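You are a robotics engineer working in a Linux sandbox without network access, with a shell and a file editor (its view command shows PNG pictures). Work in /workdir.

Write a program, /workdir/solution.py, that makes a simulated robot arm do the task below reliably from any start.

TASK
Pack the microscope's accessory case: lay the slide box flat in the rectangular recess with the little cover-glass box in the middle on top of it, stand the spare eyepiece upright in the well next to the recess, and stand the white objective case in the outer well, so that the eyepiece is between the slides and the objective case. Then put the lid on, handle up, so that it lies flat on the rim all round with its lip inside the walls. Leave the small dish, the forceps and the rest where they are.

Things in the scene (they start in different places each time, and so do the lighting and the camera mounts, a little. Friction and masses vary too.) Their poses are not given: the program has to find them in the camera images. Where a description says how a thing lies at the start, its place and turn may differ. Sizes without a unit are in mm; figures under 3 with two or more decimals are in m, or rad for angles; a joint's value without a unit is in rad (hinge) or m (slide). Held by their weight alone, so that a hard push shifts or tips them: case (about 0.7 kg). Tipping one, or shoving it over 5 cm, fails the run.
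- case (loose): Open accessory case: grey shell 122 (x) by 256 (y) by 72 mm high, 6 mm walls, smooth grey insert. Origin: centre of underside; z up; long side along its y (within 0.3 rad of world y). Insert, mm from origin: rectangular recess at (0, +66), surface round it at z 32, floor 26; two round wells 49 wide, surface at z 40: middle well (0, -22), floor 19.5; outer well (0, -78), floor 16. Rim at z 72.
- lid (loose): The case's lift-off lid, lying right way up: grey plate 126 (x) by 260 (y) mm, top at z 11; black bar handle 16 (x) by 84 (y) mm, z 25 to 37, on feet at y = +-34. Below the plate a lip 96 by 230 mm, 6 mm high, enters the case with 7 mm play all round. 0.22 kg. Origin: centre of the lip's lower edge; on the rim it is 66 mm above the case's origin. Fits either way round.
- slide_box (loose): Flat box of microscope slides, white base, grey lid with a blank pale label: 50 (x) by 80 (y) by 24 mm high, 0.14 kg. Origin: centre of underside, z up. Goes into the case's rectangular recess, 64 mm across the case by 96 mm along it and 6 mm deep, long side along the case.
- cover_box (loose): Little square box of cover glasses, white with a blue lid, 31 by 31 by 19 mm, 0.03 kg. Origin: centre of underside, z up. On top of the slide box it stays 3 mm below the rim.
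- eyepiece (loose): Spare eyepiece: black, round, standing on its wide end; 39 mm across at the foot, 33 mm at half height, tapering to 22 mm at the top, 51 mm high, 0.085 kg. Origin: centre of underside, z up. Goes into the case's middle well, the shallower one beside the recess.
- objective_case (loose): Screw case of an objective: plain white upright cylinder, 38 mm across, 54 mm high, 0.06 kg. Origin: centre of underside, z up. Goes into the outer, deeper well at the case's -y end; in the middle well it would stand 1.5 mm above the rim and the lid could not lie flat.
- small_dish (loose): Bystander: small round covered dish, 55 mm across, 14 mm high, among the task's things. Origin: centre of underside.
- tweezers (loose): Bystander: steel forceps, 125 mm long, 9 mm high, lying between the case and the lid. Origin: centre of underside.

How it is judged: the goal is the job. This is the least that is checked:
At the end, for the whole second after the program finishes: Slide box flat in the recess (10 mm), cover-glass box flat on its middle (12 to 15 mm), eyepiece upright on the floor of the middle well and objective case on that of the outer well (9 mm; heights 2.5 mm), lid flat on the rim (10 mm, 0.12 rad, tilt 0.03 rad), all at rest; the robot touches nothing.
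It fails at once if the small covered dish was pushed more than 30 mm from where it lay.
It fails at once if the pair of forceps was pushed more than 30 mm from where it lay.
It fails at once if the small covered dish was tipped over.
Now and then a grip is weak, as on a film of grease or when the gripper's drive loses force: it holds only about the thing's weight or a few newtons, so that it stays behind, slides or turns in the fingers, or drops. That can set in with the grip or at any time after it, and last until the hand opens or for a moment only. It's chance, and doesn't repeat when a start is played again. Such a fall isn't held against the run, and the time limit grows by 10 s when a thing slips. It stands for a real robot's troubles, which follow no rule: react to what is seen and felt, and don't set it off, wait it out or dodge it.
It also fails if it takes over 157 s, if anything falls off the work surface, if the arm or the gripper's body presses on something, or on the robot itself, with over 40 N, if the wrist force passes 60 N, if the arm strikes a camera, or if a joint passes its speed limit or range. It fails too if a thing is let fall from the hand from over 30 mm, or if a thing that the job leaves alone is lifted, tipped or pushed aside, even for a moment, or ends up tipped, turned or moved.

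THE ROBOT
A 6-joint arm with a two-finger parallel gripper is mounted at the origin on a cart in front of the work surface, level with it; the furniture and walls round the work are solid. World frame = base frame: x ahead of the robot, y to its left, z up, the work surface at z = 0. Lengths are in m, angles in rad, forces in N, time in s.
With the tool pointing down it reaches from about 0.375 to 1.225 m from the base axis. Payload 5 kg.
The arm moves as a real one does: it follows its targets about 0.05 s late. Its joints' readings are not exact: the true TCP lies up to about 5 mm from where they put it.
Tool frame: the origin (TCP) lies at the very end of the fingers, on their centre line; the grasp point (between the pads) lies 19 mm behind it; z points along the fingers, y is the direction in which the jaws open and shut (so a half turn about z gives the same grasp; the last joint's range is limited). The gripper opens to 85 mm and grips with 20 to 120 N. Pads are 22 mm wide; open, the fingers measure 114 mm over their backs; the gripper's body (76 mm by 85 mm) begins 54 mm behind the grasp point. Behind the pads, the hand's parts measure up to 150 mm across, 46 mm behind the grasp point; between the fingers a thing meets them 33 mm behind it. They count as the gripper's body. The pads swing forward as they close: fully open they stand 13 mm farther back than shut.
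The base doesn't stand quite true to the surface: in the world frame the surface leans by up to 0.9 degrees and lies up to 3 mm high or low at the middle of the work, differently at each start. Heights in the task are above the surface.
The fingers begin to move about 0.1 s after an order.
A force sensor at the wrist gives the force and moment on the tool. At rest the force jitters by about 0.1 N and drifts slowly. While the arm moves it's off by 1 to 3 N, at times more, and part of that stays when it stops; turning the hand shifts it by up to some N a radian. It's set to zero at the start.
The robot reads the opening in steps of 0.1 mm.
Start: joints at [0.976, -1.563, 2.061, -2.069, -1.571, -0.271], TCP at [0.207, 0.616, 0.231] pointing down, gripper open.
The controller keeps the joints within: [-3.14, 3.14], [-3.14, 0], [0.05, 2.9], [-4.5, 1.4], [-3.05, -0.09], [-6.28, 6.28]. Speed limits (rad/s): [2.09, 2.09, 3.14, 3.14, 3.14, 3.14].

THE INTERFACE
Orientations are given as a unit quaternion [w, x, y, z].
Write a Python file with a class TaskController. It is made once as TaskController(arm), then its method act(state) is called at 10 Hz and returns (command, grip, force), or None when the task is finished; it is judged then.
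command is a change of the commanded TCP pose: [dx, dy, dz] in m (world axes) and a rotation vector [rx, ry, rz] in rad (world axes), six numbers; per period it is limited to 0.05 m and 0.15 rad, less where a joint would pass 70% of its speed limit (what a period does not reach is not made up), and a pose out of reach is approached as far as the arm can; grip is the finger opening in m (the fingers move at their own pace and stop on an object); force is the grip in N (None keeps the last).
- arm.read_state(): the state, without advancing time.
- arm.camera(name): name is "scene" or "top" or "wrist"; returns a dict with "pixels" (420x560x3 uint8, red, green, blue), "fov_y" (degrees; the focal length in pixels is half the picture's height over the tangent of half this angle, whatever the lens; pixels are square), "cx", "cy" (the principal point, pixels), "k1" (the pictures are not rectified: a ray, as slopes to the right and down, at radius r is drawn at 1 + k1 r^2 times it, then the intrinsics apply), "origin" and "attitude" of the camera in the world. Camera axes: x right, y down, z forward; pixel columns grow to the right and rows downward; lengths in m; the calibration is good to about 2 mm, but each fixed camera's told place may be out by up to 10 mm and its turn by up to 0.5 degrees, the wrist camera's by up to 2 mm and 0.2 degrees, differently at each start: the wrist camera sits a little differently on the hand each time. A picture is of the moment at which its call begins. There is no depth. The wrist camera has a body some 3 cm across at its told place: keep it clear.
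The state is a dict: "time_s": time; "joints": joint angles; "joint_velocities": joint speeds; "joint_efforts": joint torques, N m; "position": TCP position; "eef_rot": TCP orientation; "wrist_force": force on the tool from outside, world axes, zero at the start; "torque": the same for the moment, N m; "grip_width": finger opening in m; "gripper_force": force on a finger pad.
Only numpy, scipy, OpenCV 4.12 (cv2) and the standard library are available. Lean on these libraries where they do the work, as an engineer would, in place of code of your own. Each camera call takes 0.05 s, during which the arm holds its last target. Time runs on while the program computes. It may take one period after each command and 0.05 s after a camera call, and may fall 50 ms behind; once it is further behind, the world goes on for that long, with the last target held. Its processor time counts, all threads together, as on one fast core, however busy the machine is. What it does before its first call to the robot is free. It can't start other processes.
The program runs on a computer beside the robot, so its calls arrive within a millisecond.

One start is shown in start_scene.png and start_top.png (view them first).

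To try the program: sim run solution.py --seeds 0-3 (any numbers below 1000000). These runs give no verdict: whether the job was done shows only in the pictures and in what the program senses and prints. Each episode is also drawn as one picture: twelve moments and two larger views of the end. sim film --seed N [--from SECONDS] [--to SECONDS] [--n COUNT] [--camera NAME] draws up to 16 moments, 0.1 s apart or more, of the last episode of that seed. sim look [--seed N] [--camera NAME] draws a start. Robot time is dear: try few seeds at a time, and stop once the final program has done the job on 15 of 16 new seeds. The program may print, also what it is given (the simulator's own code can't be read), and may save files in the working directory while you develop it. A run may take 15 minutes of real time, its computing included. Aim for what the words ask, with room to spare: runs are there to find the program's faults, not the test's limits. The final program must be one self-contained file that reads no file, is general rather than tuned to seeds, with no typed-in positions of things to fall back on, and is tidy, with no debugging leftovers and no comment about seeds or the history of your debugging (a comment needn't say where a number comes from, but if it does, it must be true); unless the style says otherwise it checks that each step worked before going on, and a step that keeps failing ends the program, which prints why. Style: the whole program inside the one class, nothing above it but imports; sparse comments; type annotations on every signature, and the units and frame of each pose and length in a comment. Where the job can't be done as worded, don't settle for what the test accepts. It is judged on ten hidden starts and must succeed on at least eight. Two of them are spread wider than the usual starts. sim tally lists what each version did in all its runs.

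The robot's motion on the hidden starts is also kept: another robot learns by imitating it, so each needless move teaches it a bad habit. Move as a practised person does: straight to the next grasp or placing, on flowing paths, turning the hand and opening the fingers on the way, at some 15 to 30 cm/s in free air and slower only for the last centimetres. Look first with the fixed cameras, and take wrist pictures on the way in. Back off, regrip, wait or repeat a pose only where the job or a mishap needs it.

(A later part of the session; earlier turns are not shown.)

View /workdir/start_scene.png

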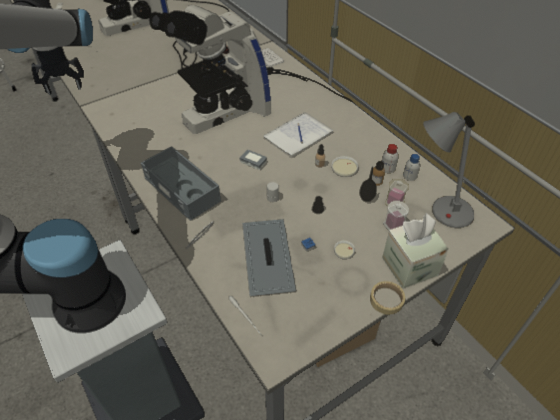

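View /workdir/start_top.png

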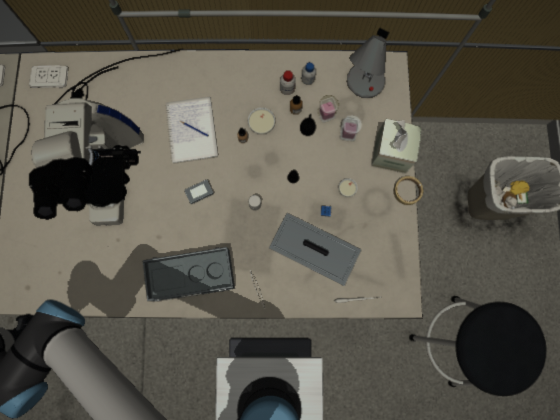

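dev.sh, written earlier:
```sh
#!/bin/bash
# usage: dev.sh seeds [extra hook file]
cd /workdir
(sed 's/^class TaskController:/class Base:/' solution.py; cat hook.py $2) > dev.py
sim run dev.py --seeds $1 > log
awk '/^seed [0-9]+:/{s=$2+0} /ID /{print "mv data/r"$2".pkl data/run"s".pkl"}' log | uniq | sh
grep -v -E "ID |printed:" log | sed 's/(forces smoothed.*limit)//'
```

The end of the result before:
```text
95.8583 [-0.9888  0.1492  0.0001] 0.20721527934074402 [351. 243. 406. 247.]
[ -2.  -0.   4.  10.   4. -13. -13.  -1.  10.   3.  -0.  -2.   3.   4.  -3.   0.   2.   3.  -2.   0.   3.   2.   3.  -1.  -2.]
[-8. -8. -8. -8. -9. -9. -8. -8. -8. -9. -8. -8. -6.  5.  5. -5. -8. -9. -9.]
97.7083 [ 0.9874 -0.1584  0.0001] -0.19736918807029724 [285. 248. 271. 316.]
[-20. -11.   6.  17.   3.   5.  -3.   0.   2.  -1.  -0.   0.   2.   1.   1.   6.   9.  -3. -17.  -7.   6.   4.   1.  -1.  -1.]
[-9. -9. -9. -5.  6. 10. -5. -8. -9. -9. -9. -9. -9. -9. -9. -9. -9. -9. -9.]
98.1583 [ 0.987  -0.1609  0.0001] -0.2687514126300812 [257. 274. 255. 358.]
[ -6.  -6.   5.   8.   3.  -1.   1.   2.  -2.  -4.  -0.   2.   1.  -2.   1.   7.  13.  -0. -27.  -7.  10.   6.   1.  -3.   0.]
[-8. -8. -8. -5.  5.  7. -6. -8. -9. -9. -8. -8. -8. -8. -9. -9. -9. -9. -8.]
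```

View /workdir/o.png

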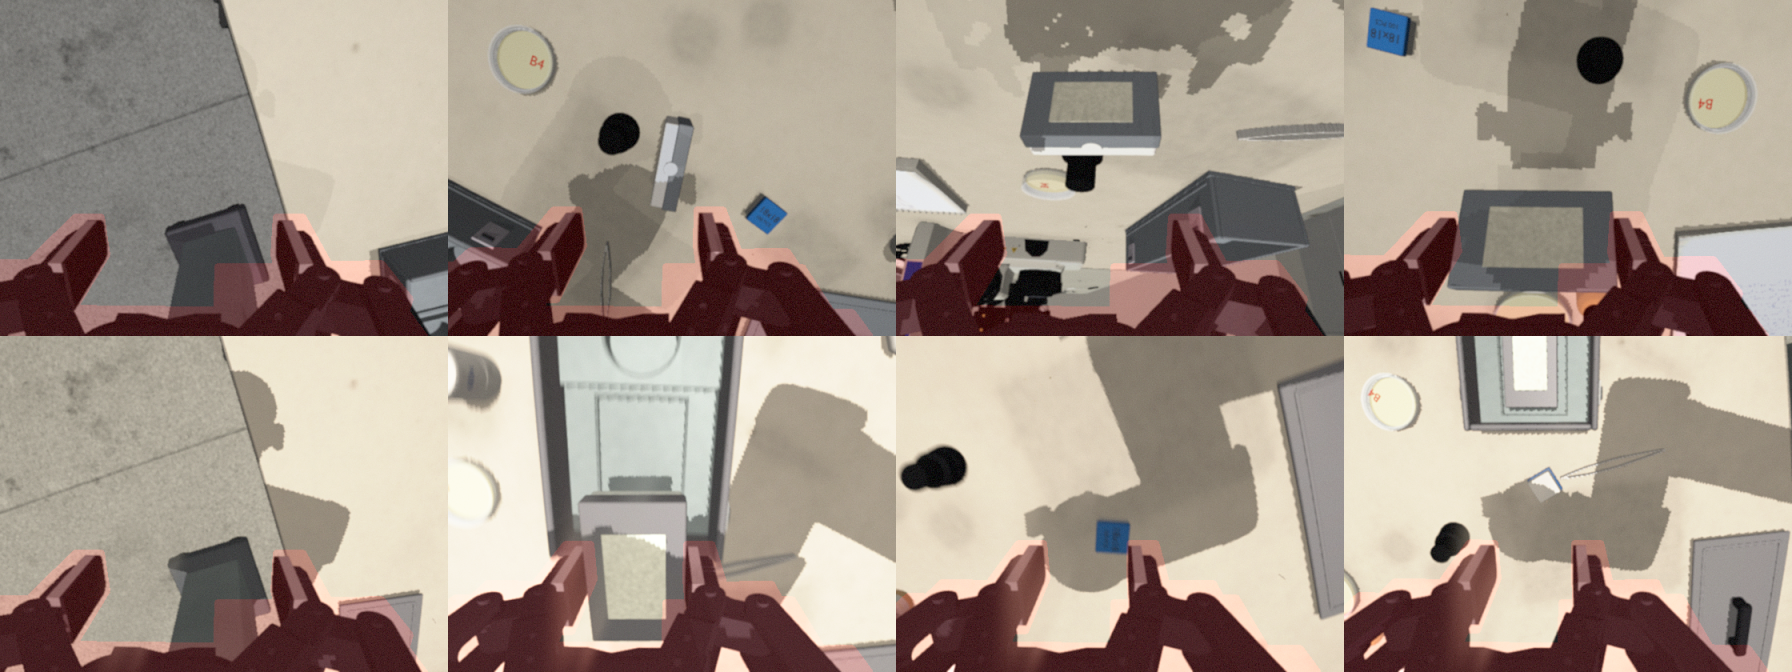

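```bash
cd /workdir; sed -i 's/ink\[78:96\].max() - ink\[13:31\]/ink[74:92].max() - ink[17:35]/; s/self.prism((38, 30), -85, -62, (0, 30))/self.prism((38, 24), -85, -64, (0, 33))/' solution.py; ./dev.sh 10,12,19,21 d2.py
```

```text
seed 10: ran (43.2 s, 2.25 s of it while the program computed)
  peaks : {'wrist_N': 55.65, 'joint_speed': 0.54}
    14.7 s, cover box: forced drop
    26.8 s, eyepiece: forced drop
    30.2 s, eyepiece: the fingers met something on the way down
    31.5 s, eyepiece: the fingers met something on the way down
    33.3 s, eyepiece: the fingers met something on the way down
    35.2 s, eyepiece: the fingers met something on the way down
    37.1 s, eyepiece: the fingers met something on the way down
    39.1 s, eyepiece: the fingers met something on the way down
    41.0 s, eyepiece: the fingers met something on the way down
    Stopped: the eyepiece is not in place after 8 tries
seed 12: ran (114.27 s, 3.47 s of it while the program computed)
  peaks : {'wrist_N': 36.32, 'joint_speed': 0.59}
    12.8 s, cover box: it slipped out of the fingers
    16.3 s, cover box: forced drop
    52.6 s, eyepiece: forced drop
    79.6 s, eyepiece: it stands too high
    81.6 s, eyepiece: it stands too high
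    87.7 s, objective case: forced drop
    The case is packed and closed.
seed 19: ran (106.87 s, 11.17 s of it while the program computed)
  peaks : {'wrist_N': 25.24, 'joint_speed': 0.58}
    12.4 s, cover box: forced drop
    45.2 s, eyepiece: forced drop
    51.5 s, objective case: forced drop
    61.2 s, objective case: it is not where it was expected
    79.5 s, eyepiece: the fingers met something on the way down
    82.8 s, eyepiece: the fingers met something on the way down
    86.3 s, eyepiece: the fingers met something on the way down
    89.7 s, eyepiece: the fingers met something on the way down
    93.5 s, eyepiece: the fingers met something on the way down
    97.2 s, eyepiece: the fingers met something on the way down
    100.8 s, eyepiece: the fingers met something on the way down
    104.8 s, eyepiece: the fingers met something on the way down
    Stopped: the eyepiece is not in place after 8 tries
seed 21: stopped at 17.48 s: the force at the wrist passed 60 N (17.48 s, 0.58 s of it while the program computed)
  peaks : {'wrist_N': 60.52, 'joint_speed': 0.54}
    14.5 s, cover box: forced drop
seed 10 drawn, picture: /workdir/pics/film_69_10.png
seed 12 drawn, picture: /workdir/pics/film_69_12.png
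seed 19 drawn, picture: /workdir/pics/film_69_19.png
seed 21 drawn, picture: /workdir/pics/film_69_21.png
4 run
```

```bash
cd /workdir; python3 rep.py 10 26.7 30.5 v | tail -32; python3 rep.py 12 58 86 | grep -v -E "track|try_rest"; python3 rep.py 19 45 80 | grep -v -E "track|try_rest"; sim film --seed 21 --from 14.3 --to 17.5 --n 8 --camera wrist; sim film --seed 10 --from 26.7 --to 30.3 --n 8 --camera wrist;sim film --seed 12 --from 52.5 --to 86 --n 16 --camera wrist;sim film --seed 19 --from 45 --to 80 --n 16 --camera wrist; ls -t pics | head -4
```

```text
29.64 locate       eyepiece       n2 q0.69 at [513.7 208.7  19.3] d [ 0.  -0.2 -0.3] r [-0.     0.     0.007]
26.77 [520.5 117.8 143.3] cmd z 143.4 yaw -1.77 p 0.00 F [ 2.2 -1.5  1.9] w 31.2/38 gf 0.0 cpu 0.000
26.87 [512.9 129.  143.2] cmd z 143.4 yaw -1.77 p 0.00 F [ 0.5  0.2 -0.6] w 31.2/38 gf 0.0 cpu 0.000
26.97 [513.4 128.6 143.4] cmd z 147.5 yaw -1.77 p 0.00 F [ 1.3 -0.6 -0.2] w 38.2/38 gf 0.0 cpu 0.000
27.07 [513.4 128.4 145.3] cmd z 157.5 yaw -1.77 p 0.00 F [ 1.5 -0.9 -0.1] w 38.3/38 gf 0.0 cpu 0.000
27.17 [513.3 128.4 152.5] cmd z 161.6 yaw -1.77 p 0.00 F [2.3 0.4 0.7] w 38.3/38 gf 0.0 cpu 0.000
27.27 [513.8 128.4 160. ] cmd z 165.6 yaw -1.77 p 0.00 F [ 1.9  0.2 -0.5] w 38.3/38 gf 0.0 cpu 0.202
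27.56 [513.4 128.4 163.5] cmd z 177.4 yaw -1.77 p 0.00 F [ 1.5 -0.5 -0. ] w 38.3/38 gf 0.0 cpu 0.000
27.66 [513.4 128.3 171.4] cmd z 192.5 yaw -1.78 p 0.00 F [ 1.3 -0.3 -0.1] w 38.3/38 gf 0.0 cpu 0.000
27.76 [515.1 128.1 185.2] cmd z 199.2 yaw -1.78 p 0.00 F [ 0.9 -0.4  0.3] w 38.3/38 gf 0.0 cpu 0.001
27.86 [519.7 127.3 196.6] cmd z 199.8 yaw -1.78 p 0.00 F [1.7 0.2 0.4] w 38.3/38 gf 0.0 cpu 0.000
27.96 [527.5 125.9 200. ] cmd z 199.8 yaw -1.78 p 0.00 F [ 1.  -0.9 -0.1] w 38.3/38 gf 0.0 cpu 0.001
28.06 [534.1 124.5 199.9] cmd z 199.8 yaw -1.78 p 0.00 F [ 1.7 -0.6 -0.4] w 38.3/38 gf 0.0 cpu 0.000
28.16 [535.8 124.2 199.7] cmd z 197.9 yaw -1.78 p 0.00 F [ 1.5 -0.4  0.5] w 38.3/52 gf 0.0 cpu 0.467
28.69 [535.6 125.8 198.8] cmd z 192.4 yaw -1.81 p 0.00 F [ 1.4 -0.1 -0.3] w 38.3/52 gf 0.0 cpu 0.000
28.79 [535.6 131.6 195. ] cmd z 183.3 yaw -1.89 p 0.00 F [ 1.8 -0.8 -0.6] w 51.1/52 gf 0.0 cpu 0.000
28.89 [535.4 143.1 187.6] cmd z 173.3 yaw -2.03 p 0.00 F [ 3.2 -0.4  1.1] w 52.2/52 gf 0.0 cpu 0.000
28.99 [535.  158.  177.9] cmd z 164.3 yaw -2.17 p 0.00 F [ 2.5 -0.4  0.5] w 52.2/52 gf 0.0 cpu 0.000
29.09 [534.5 172.5 168.3] cmd z 154.0 yaw -2.31 p 0.00 F [ 1.9 -1.6 -1.8] w 52.2/52 gf 0.0 cpu 0.000
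29.19 [534.2 186.  158.7] cmd z 142.6 yaw -2.43 p -0.00 F [-0.  -0.8  0.2] w 52.2/52 gf 0.0 cpu 0.026
29.34 [534.3 198.6 148. ] cmd z 130.8 yaw -2.49 p -0.00 F [ 0.1 -0.1  0.3] w 52.2/52 gf 0.0 cpu 0.000
29.44 [534.2 209.  136.2] cmd z 118.7 yaw -2.51 p -0.00 F [ 2.3  0.4 -1.8] w 52.2/52 gf 0.0 cpu 0.000
29.54 [534.  216.6 124.1] cmd z 106.1 yaw -2.51 p -0.00 F [ 0.9 -1.4  0.1] w 52.2/52 gf 0.0 cpu 0.000
29.64 [533.9 221.4 111.7] cmd z 93.3 yaw -2.50 p -0.00 F [ 1.  -1.1 -1.2] w 52.2/52 gf 0.0 cpu 0.026
29.79 [534.2 223.5  99.3] cmd z 80.5 yaw -2.50 p -0.00 F [ 0.6 -0.8  1. ] w 52.2/52 gf 0.0 cpu 0.000
29.89 [533.9 223.8  86.3] cmd z 67.7 yaw -2.50 p -0.00 F [ 1.2 -0.4 -0.3] w 52.2/52 gf 0.0 cpu 0.000
29.99 [533.8 223.8  73.4] cmd z 55.1 yaw -2.50 p -0.00 F [ 0.8 -1.5  1.2] w 52.2/52 gf 0.0 cpu 0.000
30.09 [534.8 223.9  61.4] cmd z 63.4 yaw -2.50 p -0.00 F [-6.7 -5.  55.7] w 52.3/52 gf 28.3 cpu 0.000
30.19 [534.4 223.7  59.7] cmd z 63.4 yaw -2.50 p -0.00 F [ 1.9 -0.4 -3.4] w 52.2/52 gf 0.2 cpu 0.000
30.29 [534.1 223.8  63.6] cmd z 67.5 yaw -2.50 p -0.00 F [ 1.9 -1.1  0.5] w 52.2/52 gf 0.0 cpu 0.001
30.39 [533.7 223.7  65.4] cmd z 79.5 yaw -2.50 p -0.00 F [ 1.2 -1.2 -1.1] w 52.2/52 gf 0.0 cpu 0.000
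30.49 [533.5 223.7  73.5] cmd z 91.6 yaw -2.50 p -0.00 F [ 1.7 -1.4 -0.5] w 52.2/52 gf 0.0 cpu 0.000
63.32 touch eyepiece early -0.3 width 32.8
64.82 locate       eyepiece       n1 q0.72 at [630.5 -25.4  17.8] d [ 0.6 -0.3 -0.2] r [ 0.    -0.     0.002]
65.27 locate       eyepiece       n2 q0.74 at [630.5 -25.4  17.5] d [ 0.   0.  -0.3] r [-0.    -0.     0.001]
73.33 touch eyepiece early 0.7 width 31.3
74.83 locate       eyepiece       n1 q0.94 at [630.6  53.3  -0.9] d [ 0.8  0.2 -0.5] r [ 0. -0.  0.]
75.28 locate       eyepiece       n2 q0.91 at [631.1  53.6  -1.1] d [ 0.4  0.3 -0.2] r [ 0. -0. -0.]
78.63 inspect_hold eyepiece       n1 q0.63 at [ 475.4 -241.4   96.5] d [-0.   1.7  1. ] r [ 0.    -0.001  0.   ]
78.88 inspect_hold eyepiece       n1 q0.71 at [ 465.5 -261.2   81. ] d [-0.2  0.7 -0.9] r [ 0.     0.003 -0.   ]
79.63 inspect_hold eyepiece       n1 q0.56 at [ 466.1 -266.1   27.8] d [ 0.4 -0.6 -0.7] r [-0.     0.003 -0.   ]
79.63 inspect_hold eyepiece       n1 q0.89 at [ 466.1 -266.7   27.6] d [-0.1 -0.7 -0.1] r [ 0.    -0.003 -0.   ]
80.38 inspect_hold eyepiece       n1 q0.80 at [ 465.5 -265.8  108.5] d [-0.3  0.1  0.1] r [-0.    -0.001 -0.   ]
80.63 inspect_hold eyepiece       n1 q0.84 at [ 465.2 -265.8  102.3] d [-0.2 -0.2  0.1] r [-0.    -0.001 -0.   ]
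81.58 inspect_hold eyepiece       n1 q0.87 at [ 465.3 -267.1   27.4] d [-0.5 -0.2  0.3] r [ 0.    -0.003 -0.   ]
82.33 inspect_hold eyepiece       n1 q0.79 at [ 464.5 -265.9  107.8] d [-0.3  0.3  0.1] r [ 0.    -0.001  0.   ]
82.58 inspect_hold eyepiece       n1 q0.85 at [ 464.6 -266.5   99.2] d [-0.1  0.1  0.3] r [ 0.    -0.001 -0.   ]
83.93 confirm      eyepiece       n1 q0.96 at [  1.5 -22.7  25.5] d [ 0.7  0.2 -0.4] r [-0.    -0.002  0.   ]
84.88 locate       objective case n1 q0.94 at [ 631.5 -236.3   -1.5] d [ 1.  -0.1 -1.1] r [-0. -0.  0.]
85.13 locate       objective case n2 q0.89 at [ 631.2 -236.4   -0.8] d [-0.3 -0.1  0.6] r [-0. -0.  0.]
48.66 locate       objective case n1 q0.81 at [ 653.2 -262.4   -4.7] d [ 0.2  0.1 -1.9] r [-0.  0. -0.]
49.01 locate       objective case n2 q0.55 at [ 652.4 -262.6   -2.3] d [-0.8 -0.3  2.4] r [-0.  0.  0.]
54.49 locate       objective case n1 q0.84 at [ 502.7 -297.2   22.4] d [ 0.4  0.5 -0.7] r [ 0.003 -0.003  0.002]
54.94 locate       objective case n2 q0.84 at [ 503.2 -297.3   26.4] d [ 0.5 -0.1  4. ] r [ 0.001 -0.001 -0.017]
59.44 touch objective case early 3.2 width 36.8
60.74 locate       objective case n1 q0.35 at [ 657.5 -302.6    1.3] d [-1.5 -0.9 -0.2] r [ 0. -0. -0.]
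61.19 locate       objective case n1 q0.22 at [ 657.6 -303.7    1. ] d [ 0.2  1.2 -0.5] r [ 0. -0.  0.]
61.49 locate       objective case n1 q0.91 at [ 659.7 -303.3   -3.5] d [-0.2 -0.4 -0.3] r [-0.  0. -0.]
64.04 inspect_hold objective case n1 q0.74 at [ 538.8 -303.6  102.5] d [-0.6  0.2  0.7] r [ 0.    -0.001  0.   ]
64.39 inspect_hold objective case n1 q0.75 at [ 504.2 -304.2   76.6] d [-0.4 -0.2  0.4] r [ 0.    -0.002 -0.   ]
66.04 touch objective case early -2.5 width 37.1
66.64 confirm      objective case n1 q0.73 at [  0.4 -77.6  14.7] d [0.6 0.3 0.6] r [-0.003 -0.001  0.   ]
69.09 locate       cover box      n1 q0.93 at [ 541.6 -165.4   39.1] d [ 0.4 -1.3  1.9] r [0.001 0.001 0.033]
69.54 locate       cover box      n2 q0.94 at [ 541.5 -166.8   43.6] d [-0.  -1.3  4.5] r [ 0.004  0.    -0.001]
73.49 inspect_hold cover box      n1 q0.97 at [ 542.4 -166.2  105.8] d [-0.6 -0.2 -2. ] r [-0.     0.     0.003]
73.94 inspect_hold cover box      n1 q1.00 at [ 544.7 -167.5   93.6] d [ 0.1 -0.  -0.1] r [-0.    -0.     0.003]
75.59 touch cover box early -3.4 width 30.5
76.09 confirm      cover box      n1 q0.83 at [ 0.4 67.2 48.2] d [0.8 1.  0.9] r [-0.002  0.002 -0.01 ]
78.21 locate       eyepiece       n1 q0.85 at [ 526.  -249.9   28. ] d [-0.4  0.4  0.9] r [ 0.    -0.005 -0.015]
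78.56 locate       eyepiece       n2 q0.77 at [ 526.1 -250.1   27.9] d [ 0.1 -0.2 -0.1] r [-0.    -0.006 -0.   ]
picture: /workdir/pics/part_1_21.png
picture: /workdir/pics/part_2_10.png
picture: /workdir/pics/part_3_12.png
picture: /workdir/pics/part_4_19.png
part_4_19.png
part_3_12.png
part_2_10.png
part_1_21.png
```

View /workdir/pics/part_1_21.png

View /workdir/pics/part_2_10.png

View /workdir/pics/part_3_12.png

View /workdir/pics/part_4_19.png

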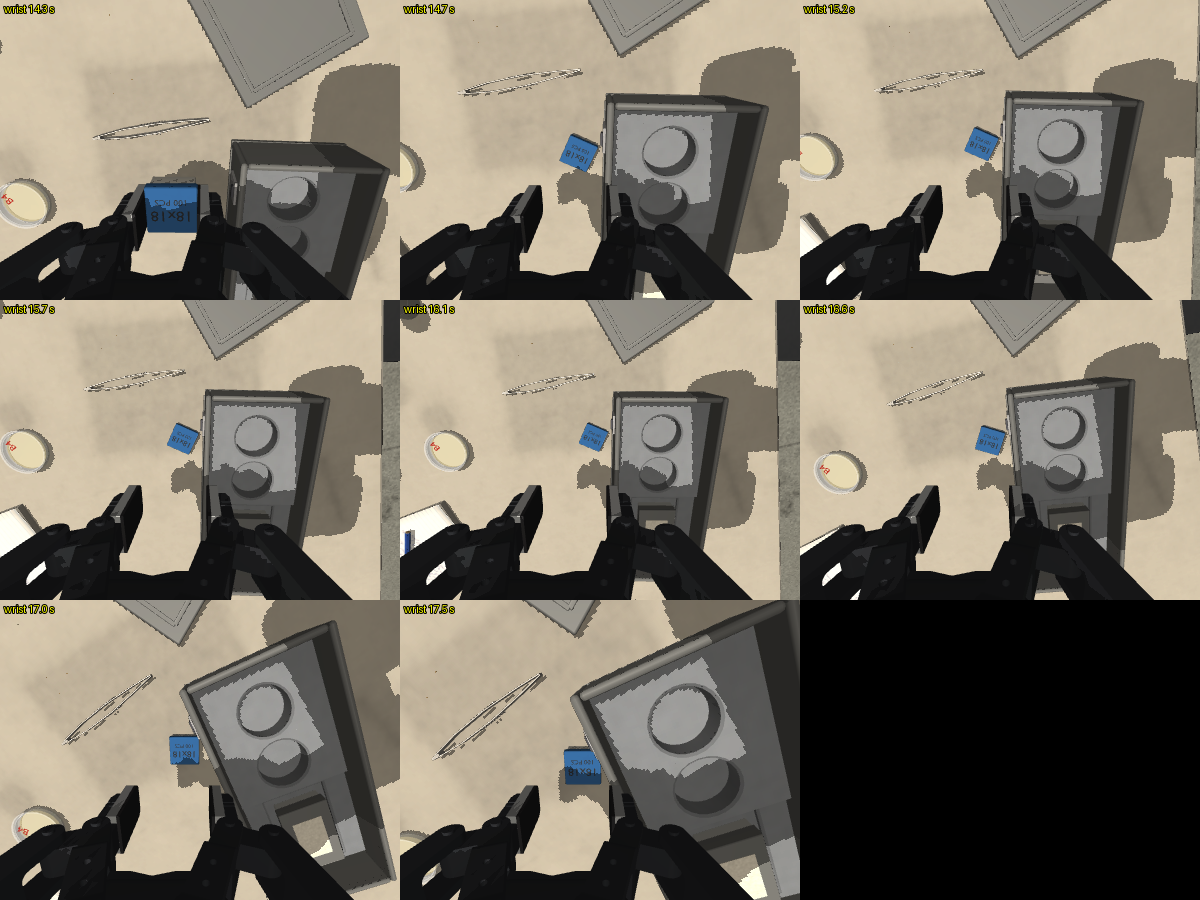

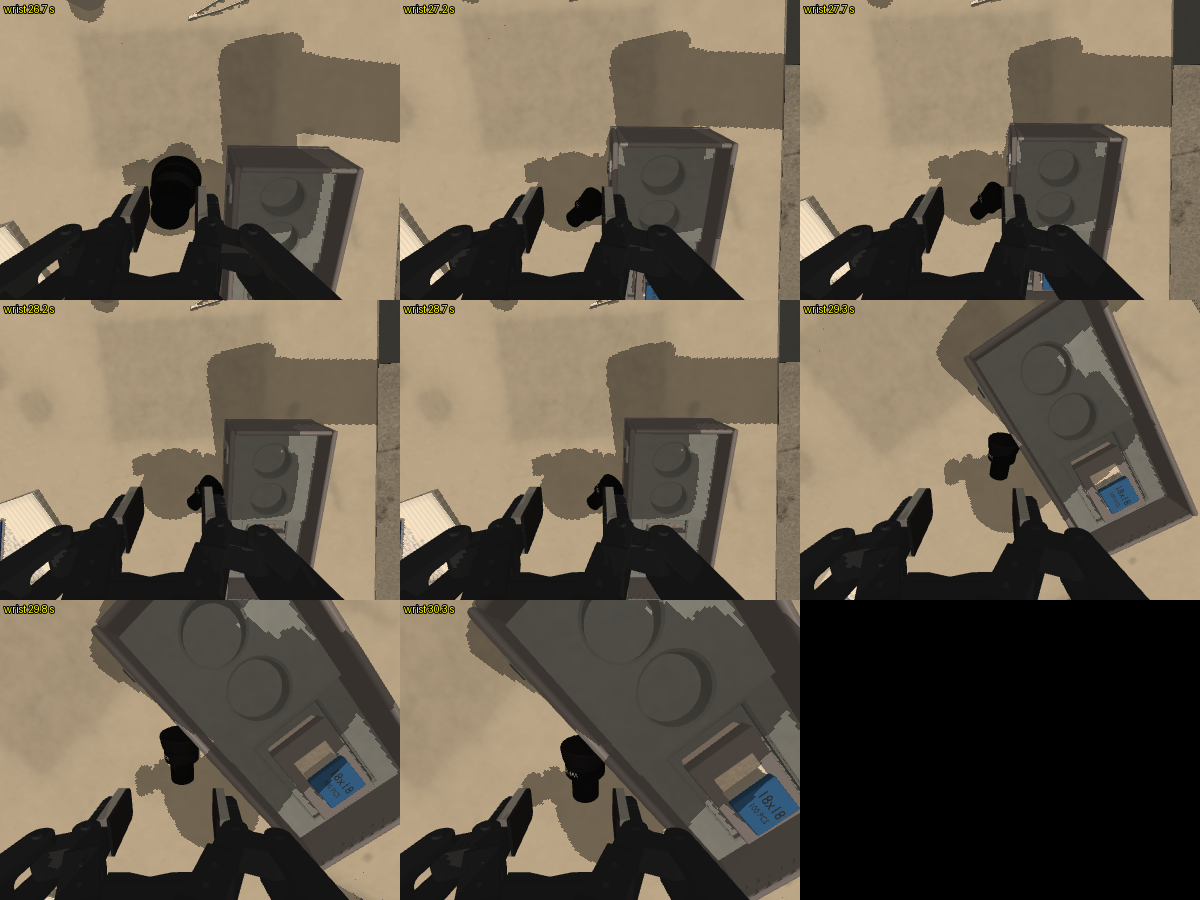

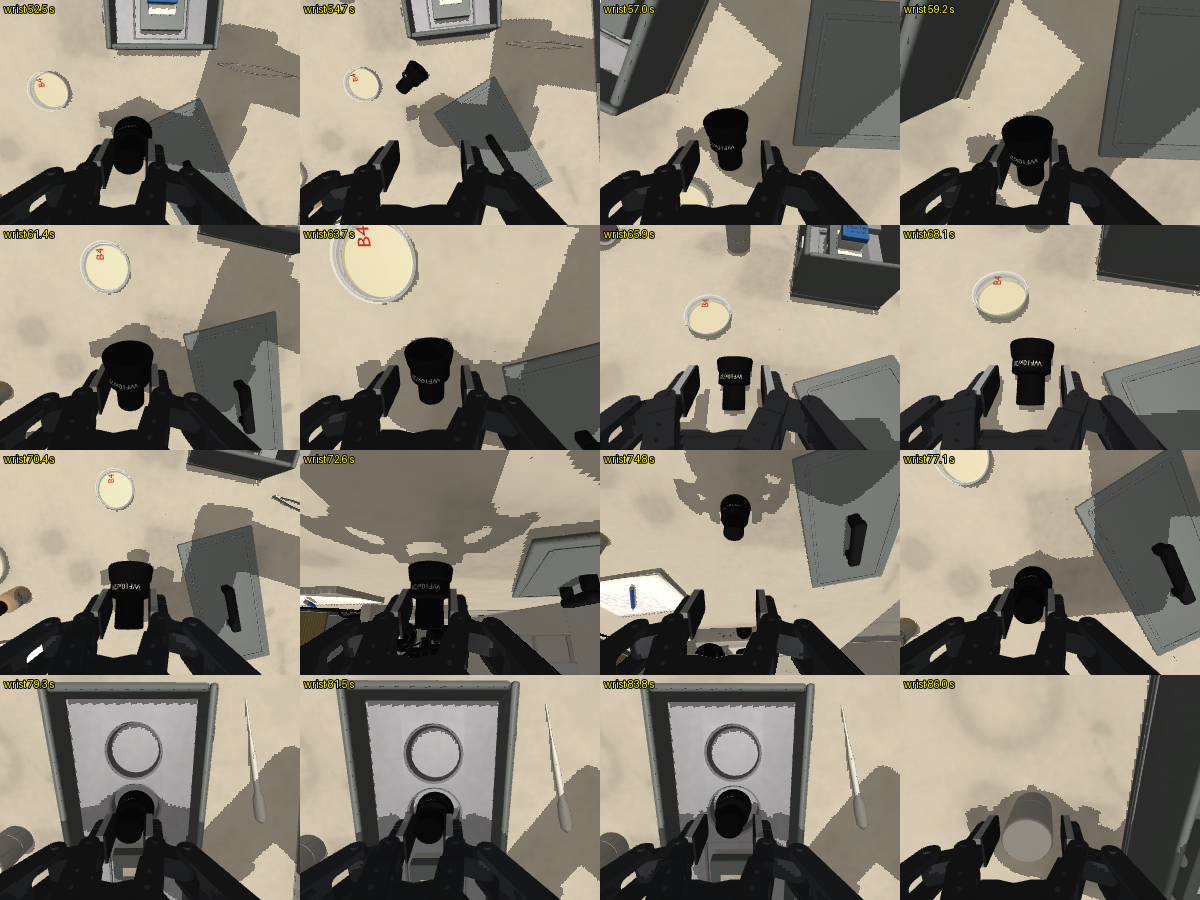

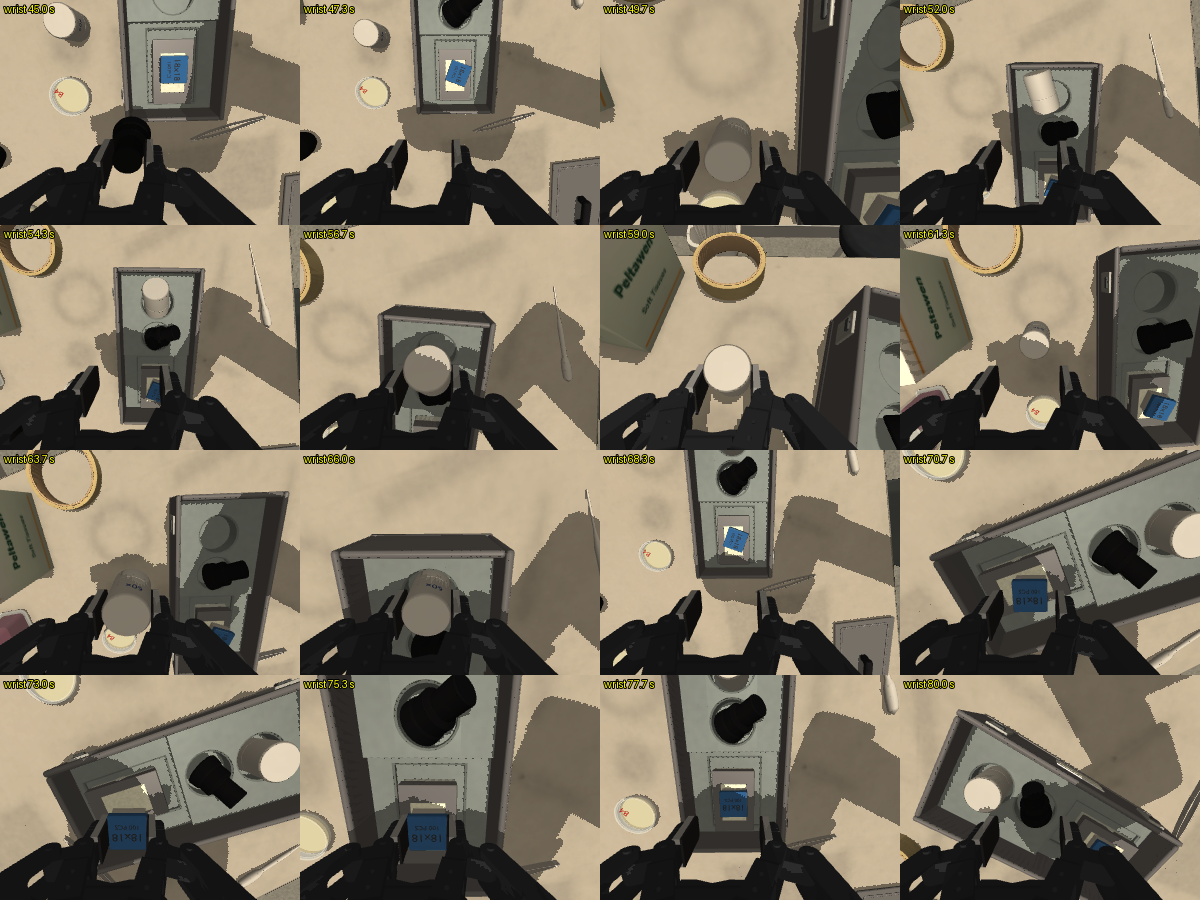

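```bash
cd /workdir; python3 rep.py 12 73 80 v | grep -v track | awk 'NR%3==0 || !/cmd/'; python3 rep.py 19 45 48; python3 rep.py 19 78 80 v | tail -14
```

```text
73.33 touch eyepiece early 0.7 width 31.3
74.83 locate       eyepiece       n1 q0.94 at [630.6  53.3  -0.9] d [ 0.8  0.2 -0.5] r [ 0. -0.  0.]
75.28 locate       eyepiece       n2 q0.91 at [631.1  53.6  -1.1] d [ 0.4  0.3 -0.2] r [ 0. -0. -0.]
78.63 inspect_hold eyepiece       n1 q0.63 at [ 475.4 -241.4   96.5] d [-0.   1.7  1. ] r [ 0.    -0.001  0.   ]
78.88 inspect_hold eyepiece       n1 q0.71 at [ 465.5 -261.2   81. ] d [-0.2  0.7 -0.9] r [ 0.     0.003 -0.   ]
79.63 inspect_hold eyepiece       n1 q0.56 at [ 466.1 -266.1   27.8] d [ 0.4 -0.6 -0.7] r [-0.     0.003 -0.   ]
79.63 inspect_hold eyepiece       n1 q0.89 at [ 466.1 -266.7   27.6] d [-0.1 -0.7 -0.1] r [ 0.    -0.003 -0.   ]
73.13 [629.9  60.   26.3] cmd z 25.4 yaw -1.57 p 0.93 F [0.8 0.8 0.2] w 31.3/0 gf 19.6 cpu 0.001
73.43 [630.   60.   24.9] cmd z 24.9 yaw -1.57 p 0.93 F [-0.6  0.8  5.2] w 31.3/42 gf 20.2 cpu 0.000
73.73 [629.7  60.1  33.7] cmd z 52.3 yaw -1.57 p 0.93 F [1.9 0.3 0.6] w 44.0/44 gf 0.0 cpu 0.000
74.03 [629.9  60.   73.1] cmd z 92.8 yaw -1.57 p 0.93 F [0.4 0.3 0.1] w 44.0/44 gf 0.0 cpu 0.000
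74.33 [630.1  59.7 110.5] cmd z 118.2 yaw -1.59 p 0.84 F [1.5 1.2 0.2] w 44.0/44 gf 0.0 cpu 0.000
74.63 [629.7  59.6 122.6] cmd z 126.9 yaw -1.64 p 0.59 F [-0.2  0.8  1.5] w 44.0/44 gf 0.0 cpu 0.000
74.98 [629.9  57.8 130.4] cmd z 130.2 yaw -1.79 p 0.28 F [ 0.1 -0.7 -1. ] w 44.0/44 gf 0.0 cpu 0.000
75.28 [630.3  53.9 121.1] cmd z 104.9 yaw -1.86 p 0.00 F [3.1 0.2 0.1] w 44.0/44 gf 0.0 cpu 0.024
75.63 [630.9  53.7  84.7] cmd z 66.0 yaw -1.86 p 0.00 F [ 0.4  1.2 -0.3] w 44.0/44 gf 0.0 cpu 0.000
75.93 [630.8  53.7  47.4] cmd z 36.3 yaw -1.86 p 0.00 F [-0.2  0.7  0.7] w 44.0/44 gf 0.0 cpu 0.000
76.23 [630.8  53.7  30.5] cmd z 29.9 yaw -1.86 p 0.00 F [ 0.5 -0.1  0.2] w 44.0/0 gf 0.0 cpu 0.000
76.53 [631.1  53.6  29.9] cmd z 29.9 yaw -1.86 p 0.00 F [0.2 0.5 2.7] w 27.5/0 gf 19.4 cpu 0.000
76.83 [630.6  53.7  38.6] cmd z 61.5 yaw -1.86 p 0.00 F [ 0.5  0.5 -1.1] w 27.5/0 gf 19.4 cpu 0.000
77.13 [631.2  53.6  93.5] cmd z 113.2 yaw -1.86 p 0.00 F [0.3 0.8 0.7] w 27.5/0 gf 19.4 cpu 0.000
77.43 [619.3  31.  128.2] cmd z 137.1 yaw -1.86 p 0.00 F [-0.3  1.5 -1.2] w 27.5/0 gf 19.4 cpu 0.000
77.73 [582.7 -39.4 140.1] cmd z 140.4 yaw -1.83 p 0.00 F [1.3 0.8 0.9] w 27.5/0 gf 19.4 cpu 0.000
78.03 [ 543.7 -113.9  140.3] cmd z 140.4 yaw -1.79 p 0.00 F [ 0.6 -0.4  1.5] w 27.5/0 gf 19.4 cpu 0.000
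78.33 [ 505.4 -187.4  139.3] cmd z 135.9 yaw -1.77 p 0.00 F [ 1.6  2.3 -0.4] w 24.7/0 gf 19.3 cpu 0.000
78.63 [ 477.  -241.8  128.5] cmd z 117.9 yaw -1.77 p -0.00 F [-0.3 -0.2 -1.3] w 24.7/0 gf 19.3 cpu 0.052
79.03 [ 466.9 -265.   100. ] cmd z 80.8 yaw -1.77 p 0.00 F [ 1.1  0.7 -0.4] w 24.7/0 gf 19.3 cpu 0.000
79.33 [ 467.  -265.2   66.7] cmd z 59.6 yaw -1.77 p 0.00 F [ 1.7  0.8 -1.2] w 24.7/0 gf 19.3 cpu 0.000
79.63 [ 467.9 -266.2   58.2] cmd z 61.6 yaw -1.77 p 0.00 F [ 1.5  1.4 10.6] w 24.7/0 gf 21.3 cpu 0.050
79.98 [ 467.  -265.2   80.2] cmd z 110.1 yaw -1.77 p 0.00 F [-0.5 -0.4 -1.3] w 24.7/0 gf 20.0 cpu 0.000
45.75 try_rest     eyepiece       n1 q0.59 at [ 558.1 -162.6   15.2] d [-0.8 -1.4 -1.8] r [-0.028  0.012 -0.001]
45.75 try_rest     eyepiece       n1 q0.44 at [ 534.8 -167.9   53.2] d [-2.3 -0.7  4.1] r [ 0.032 -0.027  0.092]
45.75 try_rest     eyepiece       n1 q0.48 at [ 542.5 -153.    24.7] d [-3.6 -2.1 -1.3] r [-0.018  0.017  0.002]
45.75 try_rest     eyepiece       n1 q0.39 at [ 547.5 -157.    29.3] d [ 2.3  1.1 -3.5] r [ 0.028 -0.019 -0.038]
47.19 try_rest     eyepiece       n1 q0.58 at [627.9  82.7  -1.5] d [-2.9  1.1  0. ] r [ 0. -0.  0.]
47.19 try_rest     eyepiece       n1 q0.94 at [621.   69.6  18.1] d [ 0.9 -0.2  0. ] r [ 0.    -0.     0.066]
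47.19 try_rest     eyepiece       n1 q0.78 at [ 522.  -250.1   17.3] d [-0.6 -0.5  0.3] r [ 0.003  0.001 -0.   ]
47.19 try_rest     eyepiece       n1 q0.62 at [ 535.7 -278.2   56.8] d [ 2.3  0.7 -0.3] r [0.028 0.016 0.072]
47.19 try_rest     eyepiece       n1 q0.79 at [ 518.2 -257.6   25.5] d [ 1.3  1.6 -0.5] r [ 0.032 -0.047  0.013]
47.19 try_rest     eyepiece       n1 q0.71 at [ 496.1 -266.2   32.6] d [ 1.  -2.6 -0.2] r [-0.021 -0.019  0.042]
78.56 [ 509.6 -247.9  119.4] cmd z 101.3 yaw -2.92 p 0.01 F [-0.2 -0.  -0.5] w 52.2/52 gf 0.0 cpu 0.026
78.71 [ 507.3 -253.1  107.3] cmd z 88.1 yaw -2.92 p 0.01 F [-0.2 -0.5  0.6] w 52.2/52 gf 0.0 cpu 0.000
78.81 [ 506.6 -254.5   94.1] cmd z 77.2 yaw -2.92 p 0.01 F [ 0.6 -0.5 -0.3] w 52.2/52 gf 0.0 cpu 0.000
78.91 [ 506.5 -254.5   82. ] cmd z 70.1 yaw -2.92 p 0.01 F [ 0.6 -0.2 -0.3] w 52.2/52 gf 0.0 cpu 0.000
79.01 [ 506.4 -254.4   73. ] cmd z 65.3 yaw -2.92 p 0.01 F [-0.3 -0.7 -0.3] w 52.2/52 gf 0.0 cpu 0.000
79.11 [ 506.4 -254.4   67.2] cmd z 63.3 yaw -2.92 p 0.01 F [ 0.2 -1.7 -0.8] w 52.2/52 gf 0.0 cpu 0.000
79.21 [ 506.4 -254.4   63.9] cmd z 62.1 yaw -2.92 p 0.01 F [-0.7 -0.1  0. ] w 52.2/52 gf 0.0 cpu 0.000
79.31 [ 506.5 -254.5   62.5] cmd z 60.9 yaw -2.92 p 0.01 F [-0.4 -0.2  1.2] w 52.2/52 gf 0.6 cpu 0.000
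79.41 [ 506.7 -254.7   61.6] cmd z 63.6 yaw -2.92 p 0.01 F [-1.4  1.3 10.5] w 52.2/52 gf 4.6 cpu 0.000
79.51 [ 506.7 -254.7   62.5] cmd z 63.6 yaw -2.92 p 0.01 F [-0.8 -0.6  0.5] w 52.2/52 gf 0.3 cpu 0.000
79.61 [ 506.6 -254.6   63.7] cmd z 67.3 yaw -2.92 p 0.01 F [-0.2 -0.4 -0.1] w 52.2/52 gf 0.0 cpu 0.000
79.71 [ 506.4 -254.4   65.4] cmd z 78.1 yaw -2.92 p 0.01 F [-0.8 -0.3 -0.8] w 52.2/52 gf 0.0 cpu 0.000
79.81 [ 506.3 -254.3   72.7] cmd z 89.0 yaw -2.92 p 0.01 F [-1.4 -0.6 -1.1] w 52.2/52 gf 0.0 cpu 0.000
79.91 [ 506.5 -254.5   83.8] cmd z 92.6 yaw -2.92 p 0.01 F [-0.8  0.  -0.8] w 52.2/52 gf 0.0 cpu 0.000
```

```bash
cd /workdir; python3 - <<'E'
from ed import *
import ed
rep('''    JOB = (''','''    class Grasp(NamedTuple):
        """A way to take hold; one that is not square to the thing only serves to move it to free bench."""

        stance: np.ndarray
        opening: float
        price: float
        square: bool = True

    JOB = (''')
rep("from typing import Any","from typing import Any, NamedTuple")
rep("        self.disturbed = False","        self.blocked: list[np.ndarray] = []  # stances that the hand could not get down to\n        self.disturbed = False")
rep("""                yield from self.fetch(name)
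                if abs(self.upright_pitch()) < 0.45 and abs(self.stance[4]) < 0.5:
                    yield from self.deliver(name)
                    return
                yield from self.turn_over(name)
                lost = False
""","""                square = yield from self.fetch(name)
                if square and abs(self.upright_pitch()) < 0.45 and abs(self.stance[4]) < 0.5:
                    yield from self.deliver(name)
                    return
                yield from self.put_aside(name, square)
                lost = not square
""")
fn('fetch','''
    def fetch(self, name: str) -> Generator[np.ndarray, None, bool]:
        """Takes hold of a thing; true if the grasp is square to it."""
        self.poses[name] = self.expected(name)
        grasp = self.choose_grasp(name)
        goal, self.opening = grasp.stance.copy(), grasp.opening
        hand_on_thing = np.linalg.inv(self.poses[name]) @ self.hand_pose(goal)
        felt = 0.02 * (self.fallen(name) or not grasp.square)  # the last part of the way in is felt out slowly
        if self.crowding(goal, grasp.opening, self.obstacles(name, 0.13)) > 10:
            felt = max(felt, self.ground(goal) + 0.075 - goal[2])
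        views: list[SimpleNamespace] = []

        def look(view: SimpleNamespace, last: bool) -> np.ndarray:
            if not self.locate(name, view, views) and last:
                raise self.Mishap("it is not where it was expected")
            goal[:] = self.stance_of(self.poses[name] @ hand_on_thing, goal[3])
            goal[2] = max(goal[2], self.floor(goal[:3]) + 0.001 + 0.011 * abs(goal[4]))
            return goal + (0, 0, felt, 0, 0)

        bumped = yield from self.travel(goal + (0, 0, felt, 0, 0), self.ground(goal) + self.CRUISE, look)
        while not bumped and self.stance[2] > goal[2] + 0.001:
            yield self.step(self.stance - (0, 0, 0.0012, 0, 0))
            bumped = self.pushed() > 4
        if bumped:
            yield self.halt(0.002)
            if self.stance[2] > goal[2] + 0.01:
                self.blocked.append(goal)
                raise self.Mishap("the fingers met something on the way down")
        self.moved.add(name)
        width = self.breadth(name, goal[3]) if self.fallen(name) else self.GRIPS[name][1]
        if name == "eyepiece" or not grasp.square:
            yield from self.grip(0.017, grasp.opening - 0.002)
        else:
            yield from self.grip(width - 0.005, width + 0.004)
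        hand = self.tool_pose(self.state)
        self.held = np.linalg.inv(hand) @ self.poses[name]
        self.held[1, 3] -= self.apply(self.held, self.bulk[name].mean(0))[1]  # the jaws centre it
        if not np.allclose(hand[:3, :3], self.target[:3, :3], atol=0.02):  # the controller cut a command short
            self.target = hand
        return grasp.square
''')
fn('turn_over','''
    def put_aside(self, name: str, turn: bool) -> Iterator[np.ndarray]:
        """Sets the held thing on free bench, if wanted and possible a quarter turn nearer to upright."""
        pitch, later = self.stance[4], (-np.pi / 4, np.pi / 4)
        if turn and abs(self.upright_pitch()) < 1.0:
            pitch, later = self.upright_pitch(), ()
        elif turn:
            pitch = -pitch
        obstacles = self.obstacles(name, np.inf)
        options = []
        for spot in np.stack(np.meshgrid(np.arange(0.42, 0.71, 0.03), np.arange(-0.33, 0.22, 0.03)), -1).reshape(-1, 2):
            distance = np.linalg.norm(obstacles[:, :2] - spot, axis=1)
            price = 4 * np.linalg.norm(spot - self.stance[:2]) + 200 * max(0, 0.075 - distance.min())
            for yaw in np.pi / 2 + np.pi * np.arange(-2, 1) if distance.min() > 0.035 else ():
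                stance = np.r_[spot, self.ground(spot) + 0.012, yaw, pitch]
                options.append((price + 0.5 * abs(yaw - self.stance[3]), stance, obstacles[distance < 0.2]))
        if not options:
            raise self.Mishap("there is no free bench")
        best = np.inf
        for price, stance, near in sorted(options, key=lambda option: option[0]):
            if price < best:
                price += sum(self.crowding(np.r_[stance[:4], slant], self.gripped + 0.012, near) for slant in {pitch, *later})
            if price < best:
                best, goal = price, stance
        goal[2] += self.ground(goal) - self.corners(name, self.hand_pose(goal) @ self.held)[:, 2].min()
        if not (yield from self.travel(goal + (0, 0, 0.005, 0, 0), self.ground(goal) + 0.17, load=name)):
            yield from self.touch_down(name, goal[2])
        yield from self.release()
''')
fn('choose_grasp','''
    def choose_grasp(self, name: str) -> Grasp:
        """The grasp that needs least turning while it keeps the hand, its camera and the wrist clear."""
        final, obstacles = self.packing_yaw(), self.obstacles(name, 0.2 if name in self.moved else 0.13)
        options = list(self.slanted_grasps(name) if self.fallen(name) else self.upright_grasps(name))
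        if name in self.moved and name != "lid":
            options += self.skew_grasps(name)
        best, least = options[0], np.inf
        for grasp in sorted(options, key=lambda option: option.price):
            yaw = grasp.stance[3]
            cost = grasp.price + 0.5 * abs(yaw - final) + 0.45 * abs(yaw - self.stance[3])
            cost += 20 * sum(np.linalg.norm(grasp.stance[:2] - tried[:2]) < 0.015 and abs(np.sin(yaw - tried[3])) < 0.3
                             for tried in self.blocked)
            if cost < least and abs(yaw - final) <= np.pi:
                cost += self.crowding(grasp.stance, grasp.opening, obstacles)
                if cost < least:
                    best, least = grasp, cost
        return best

    def upright_grasps(self, name: str) -> Iterator[Grasp]:
        pose, (height, _, opening) = self.poses[name], self.GRIPS[name]
        # Leaning keeps the wrist away from the microscope's tubes when the seat is close to them.
        lean = np.clip((self.seat(name)[1, 3] - 0.34) / -self.WRIST[2], 0, 0.3)
        point = self.apply(pose, np.array([0, 0, height + 0.01 * lean]))
        spacing = np.pi / 18 if name in self.ROUND else np.pi / 2 if name == "cover box" else np.pi
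        for yaw in self.heading(pose) + np.pi / 2 + spacing * np.arange(-54, 55):
            sideways_tilt = abs(pose[1, 2] * np.cos(yaw) - pose[0, 2] * np.sin(yaw))
            yield self.Grasp(np.r_[point, yaw, lean], opening, 10 * sideways_tilt)

    def slanted_grasps(self, name: str) -> Iterator[Grasp]:
        """Grasps of a fallen thing, slanted towards its top so that the opposite slant turns it by a quarter."""
        pose = self.poses[name]
        upside_down = pose[2, 2] < -0.7
        toward = pose[:3, 1 if upside_down else 2]
        for half_turns in np.arange(-2, 2.1, 0.5 if upside_down and name == "cover box" else 1):
            yaw = np.arctan2(toward[1], toward[0]) + half_turns * np.pi
            for side in (0, -1, 1) if upside_down else (0, np.cos(half_turns * np.pi)):
                yield self.middle_grasp(name, yaw, side * np.pi / 4, 1 + side if side else 5, True)

    def skew_grasps(self, name: str) -> list[Grasp]:
        return [self.middle_grasp(name, self.packing_yaw() + turn, pitch, 9 + abs(pitch), False)
                for turn in np.arange(-np.pi, np.pi, np.pi / 12) if self.breadth(name, self.packing_yaw() + turn) < 0.076
                for pitch in (0, -0.4, 0.4)]

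    def middle_grasp(self, name: str, yaw: float, pitch: float, price: float, square: bool) -> Grasp:
        heights = self.corners(name, self.poses[name])[:, 2]
        point = self.apply(self.poses[name], self.bulk[name].mean(0))
        point[2] = max(point[2] - 0.008, heights.max() - 0.035, self.floor(point) + 0.005 + 0.009 * abs(pitch))
        return self.Grasp(np.r_[point, yaw, pitch], min(self.breadth(name, yaw) + 0.012, 0.085), price, square)

    def breadth(self, name: str, yaw: float) -> float:
        """The thing's size between the jaws of a hand at this yaw."""
        return float(np.ptp(self.corners(name, self.poses[name]) @ (np.sin(yaw), -np.cos(yaw), 0)))
''')
rep("def crowding(self, stance: np.ndarray, obstacles","def crowding(self, stance: np.ndarray, opening: float, obstacles")
rep("self.hand_boxes(self.opening)","self.hand_boxes(opening)")
rep("""            points.append(self.apply(self.expected(other), shell))
""","""            if other == "case":
                shell = np.r_[shell, shell * (110 / 122, 244 / 256, 1)]
            points.append(self.apply(self.expected(other), shell))
""")
fn('feel','''
    def feel(self, name: str) -> None:
        """Keeps track of the carried thing, and notices when it has gone."""
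        width = self.state["grip_width"]
        if width < self.narrowest:
            self.poses[name][:2, 3] = (self.target @ self.held)[:2, 3]  # it flies on with the hand
            raise self.Mishap("it slipped out of the fingers")
        if name == "eyepiece" and width < self.gripped - 0.0005:  # the fingers close as it slides down its taper
            self.held[:3, 3] -= self.held[:3, 2] * (self.gripped - width) / self.TAPER
            self.gripped = width
        self.poses[name] = self.tool_pose(self.state) @ self.held
''')
rep("    TRIES = 8","    TAPER = (33 - 22) / 25.5  # of the eyepiece's upper half: width lost per height\n    TRIES = 8")
rep("""            if self.state["grip_width"] > self.opening - 0.003 or self.state["grip_width"] < self.gripped - 0.012:""","""            if not self.narrowest < self.state["grip_width"] < self.opening - 0.003:""")
rep("self.opening = self.opening or min(self.gripped + 0.011, 0.085)","self.opening = self.opening or min(max(self.gripped, 0.027) + 0.011, 0.085)")
rep("for tries_left in (2, 1, 0):","for tries_left in (1, 0):")
rep("""        if len(self.outline(name, pose, view)[0]) < max(30, 0.6 * len(self.outline(name, pose, open_view)[0])):
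""","""        at = self.project(view, self.corners(name, pose))
        cut_off = name != "lid" and not np.all((at > 0) & (at < view.blind.shape[::-1]))
        if cut_off or len(self.outline(name, pose, view)[0]) < max(30, 0.6 * len(self.outline(name, pose, open_view)[0])):
""")
rep("(0.87 if tilt else 1)","(1 if not tilt else 0.95 if name in self.ROUND else 0.87)")
rep("if best > 0.78:","if best > 0.82:")
rep("seats = [self.seat(name)[:3, 3]] if self.over(\"case\", place, 0.05) else []","seats = [self.seat(name)[:3, 3]] if self.over(\"case\", place, 0.03) else []")
save()
E
./dev.sh 10,19,21 d2.py
```

```text
seed 10: ran (113.58 s, 2.48 s of it while the program computed)
  peaks : {'wrist_N': 16.47, 'joint_speed': 0.53}
    14.7 s, cover box: forced drop
    39.5 s, eyepiece: forced drop
    78.5 s, objective case: forced drop
    The case is packed and closed.
seed 19: ran (152.37 s, 13.88 s of it while the program computed)
  peaks : {'wrist_N': 17.97, 'joint_speed': 0.57}
    12.5 s, cover box: forced drop
    57.0 s, eyepiece: forced drop
    63.3 s, eyepiece: it slipped out of the fingers
    72.8 s, objective case: forced drop
    116.8 s, cover box: the fingers met something on the way down
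    122.9 s, cover box: the fingers met something on the way down
    127.5 s, cover box: the fingers met something on the way down
    133.2 s, cover box: the fingers met something on the way down
    138.3 s, cover box: the fingers met something on the way down
    143.5 s, cover box: the fingers met something on the way down
    147.1 s, cover box: the fingers met something on the way down
    150.4 s, cover box: the fingers met something on the way down
    Stopped: the cover box is not in place after 8 tries
seed 21: ran (85.92 s, 1.27 s of it while the program computed)
  peaks : {'wrist_N': 24.11, 'joint_speed': 0.54}
    14.5 s, cover box: forced drop
    39.4 s, eyepiece: forced drop
    68.3 s, objective case: it slipped out of the fingers
    71.5 s, objective case: forced drop
    The case is packed and closed.
seed 10 drawn, picture: /workdir/pics/film_72_10.png
seed 19 drawn, picture: /workdir/pics/film_72_19.png
seed 21 drawn, picture: /workdir/pics/film_72_21.png
3 run
```

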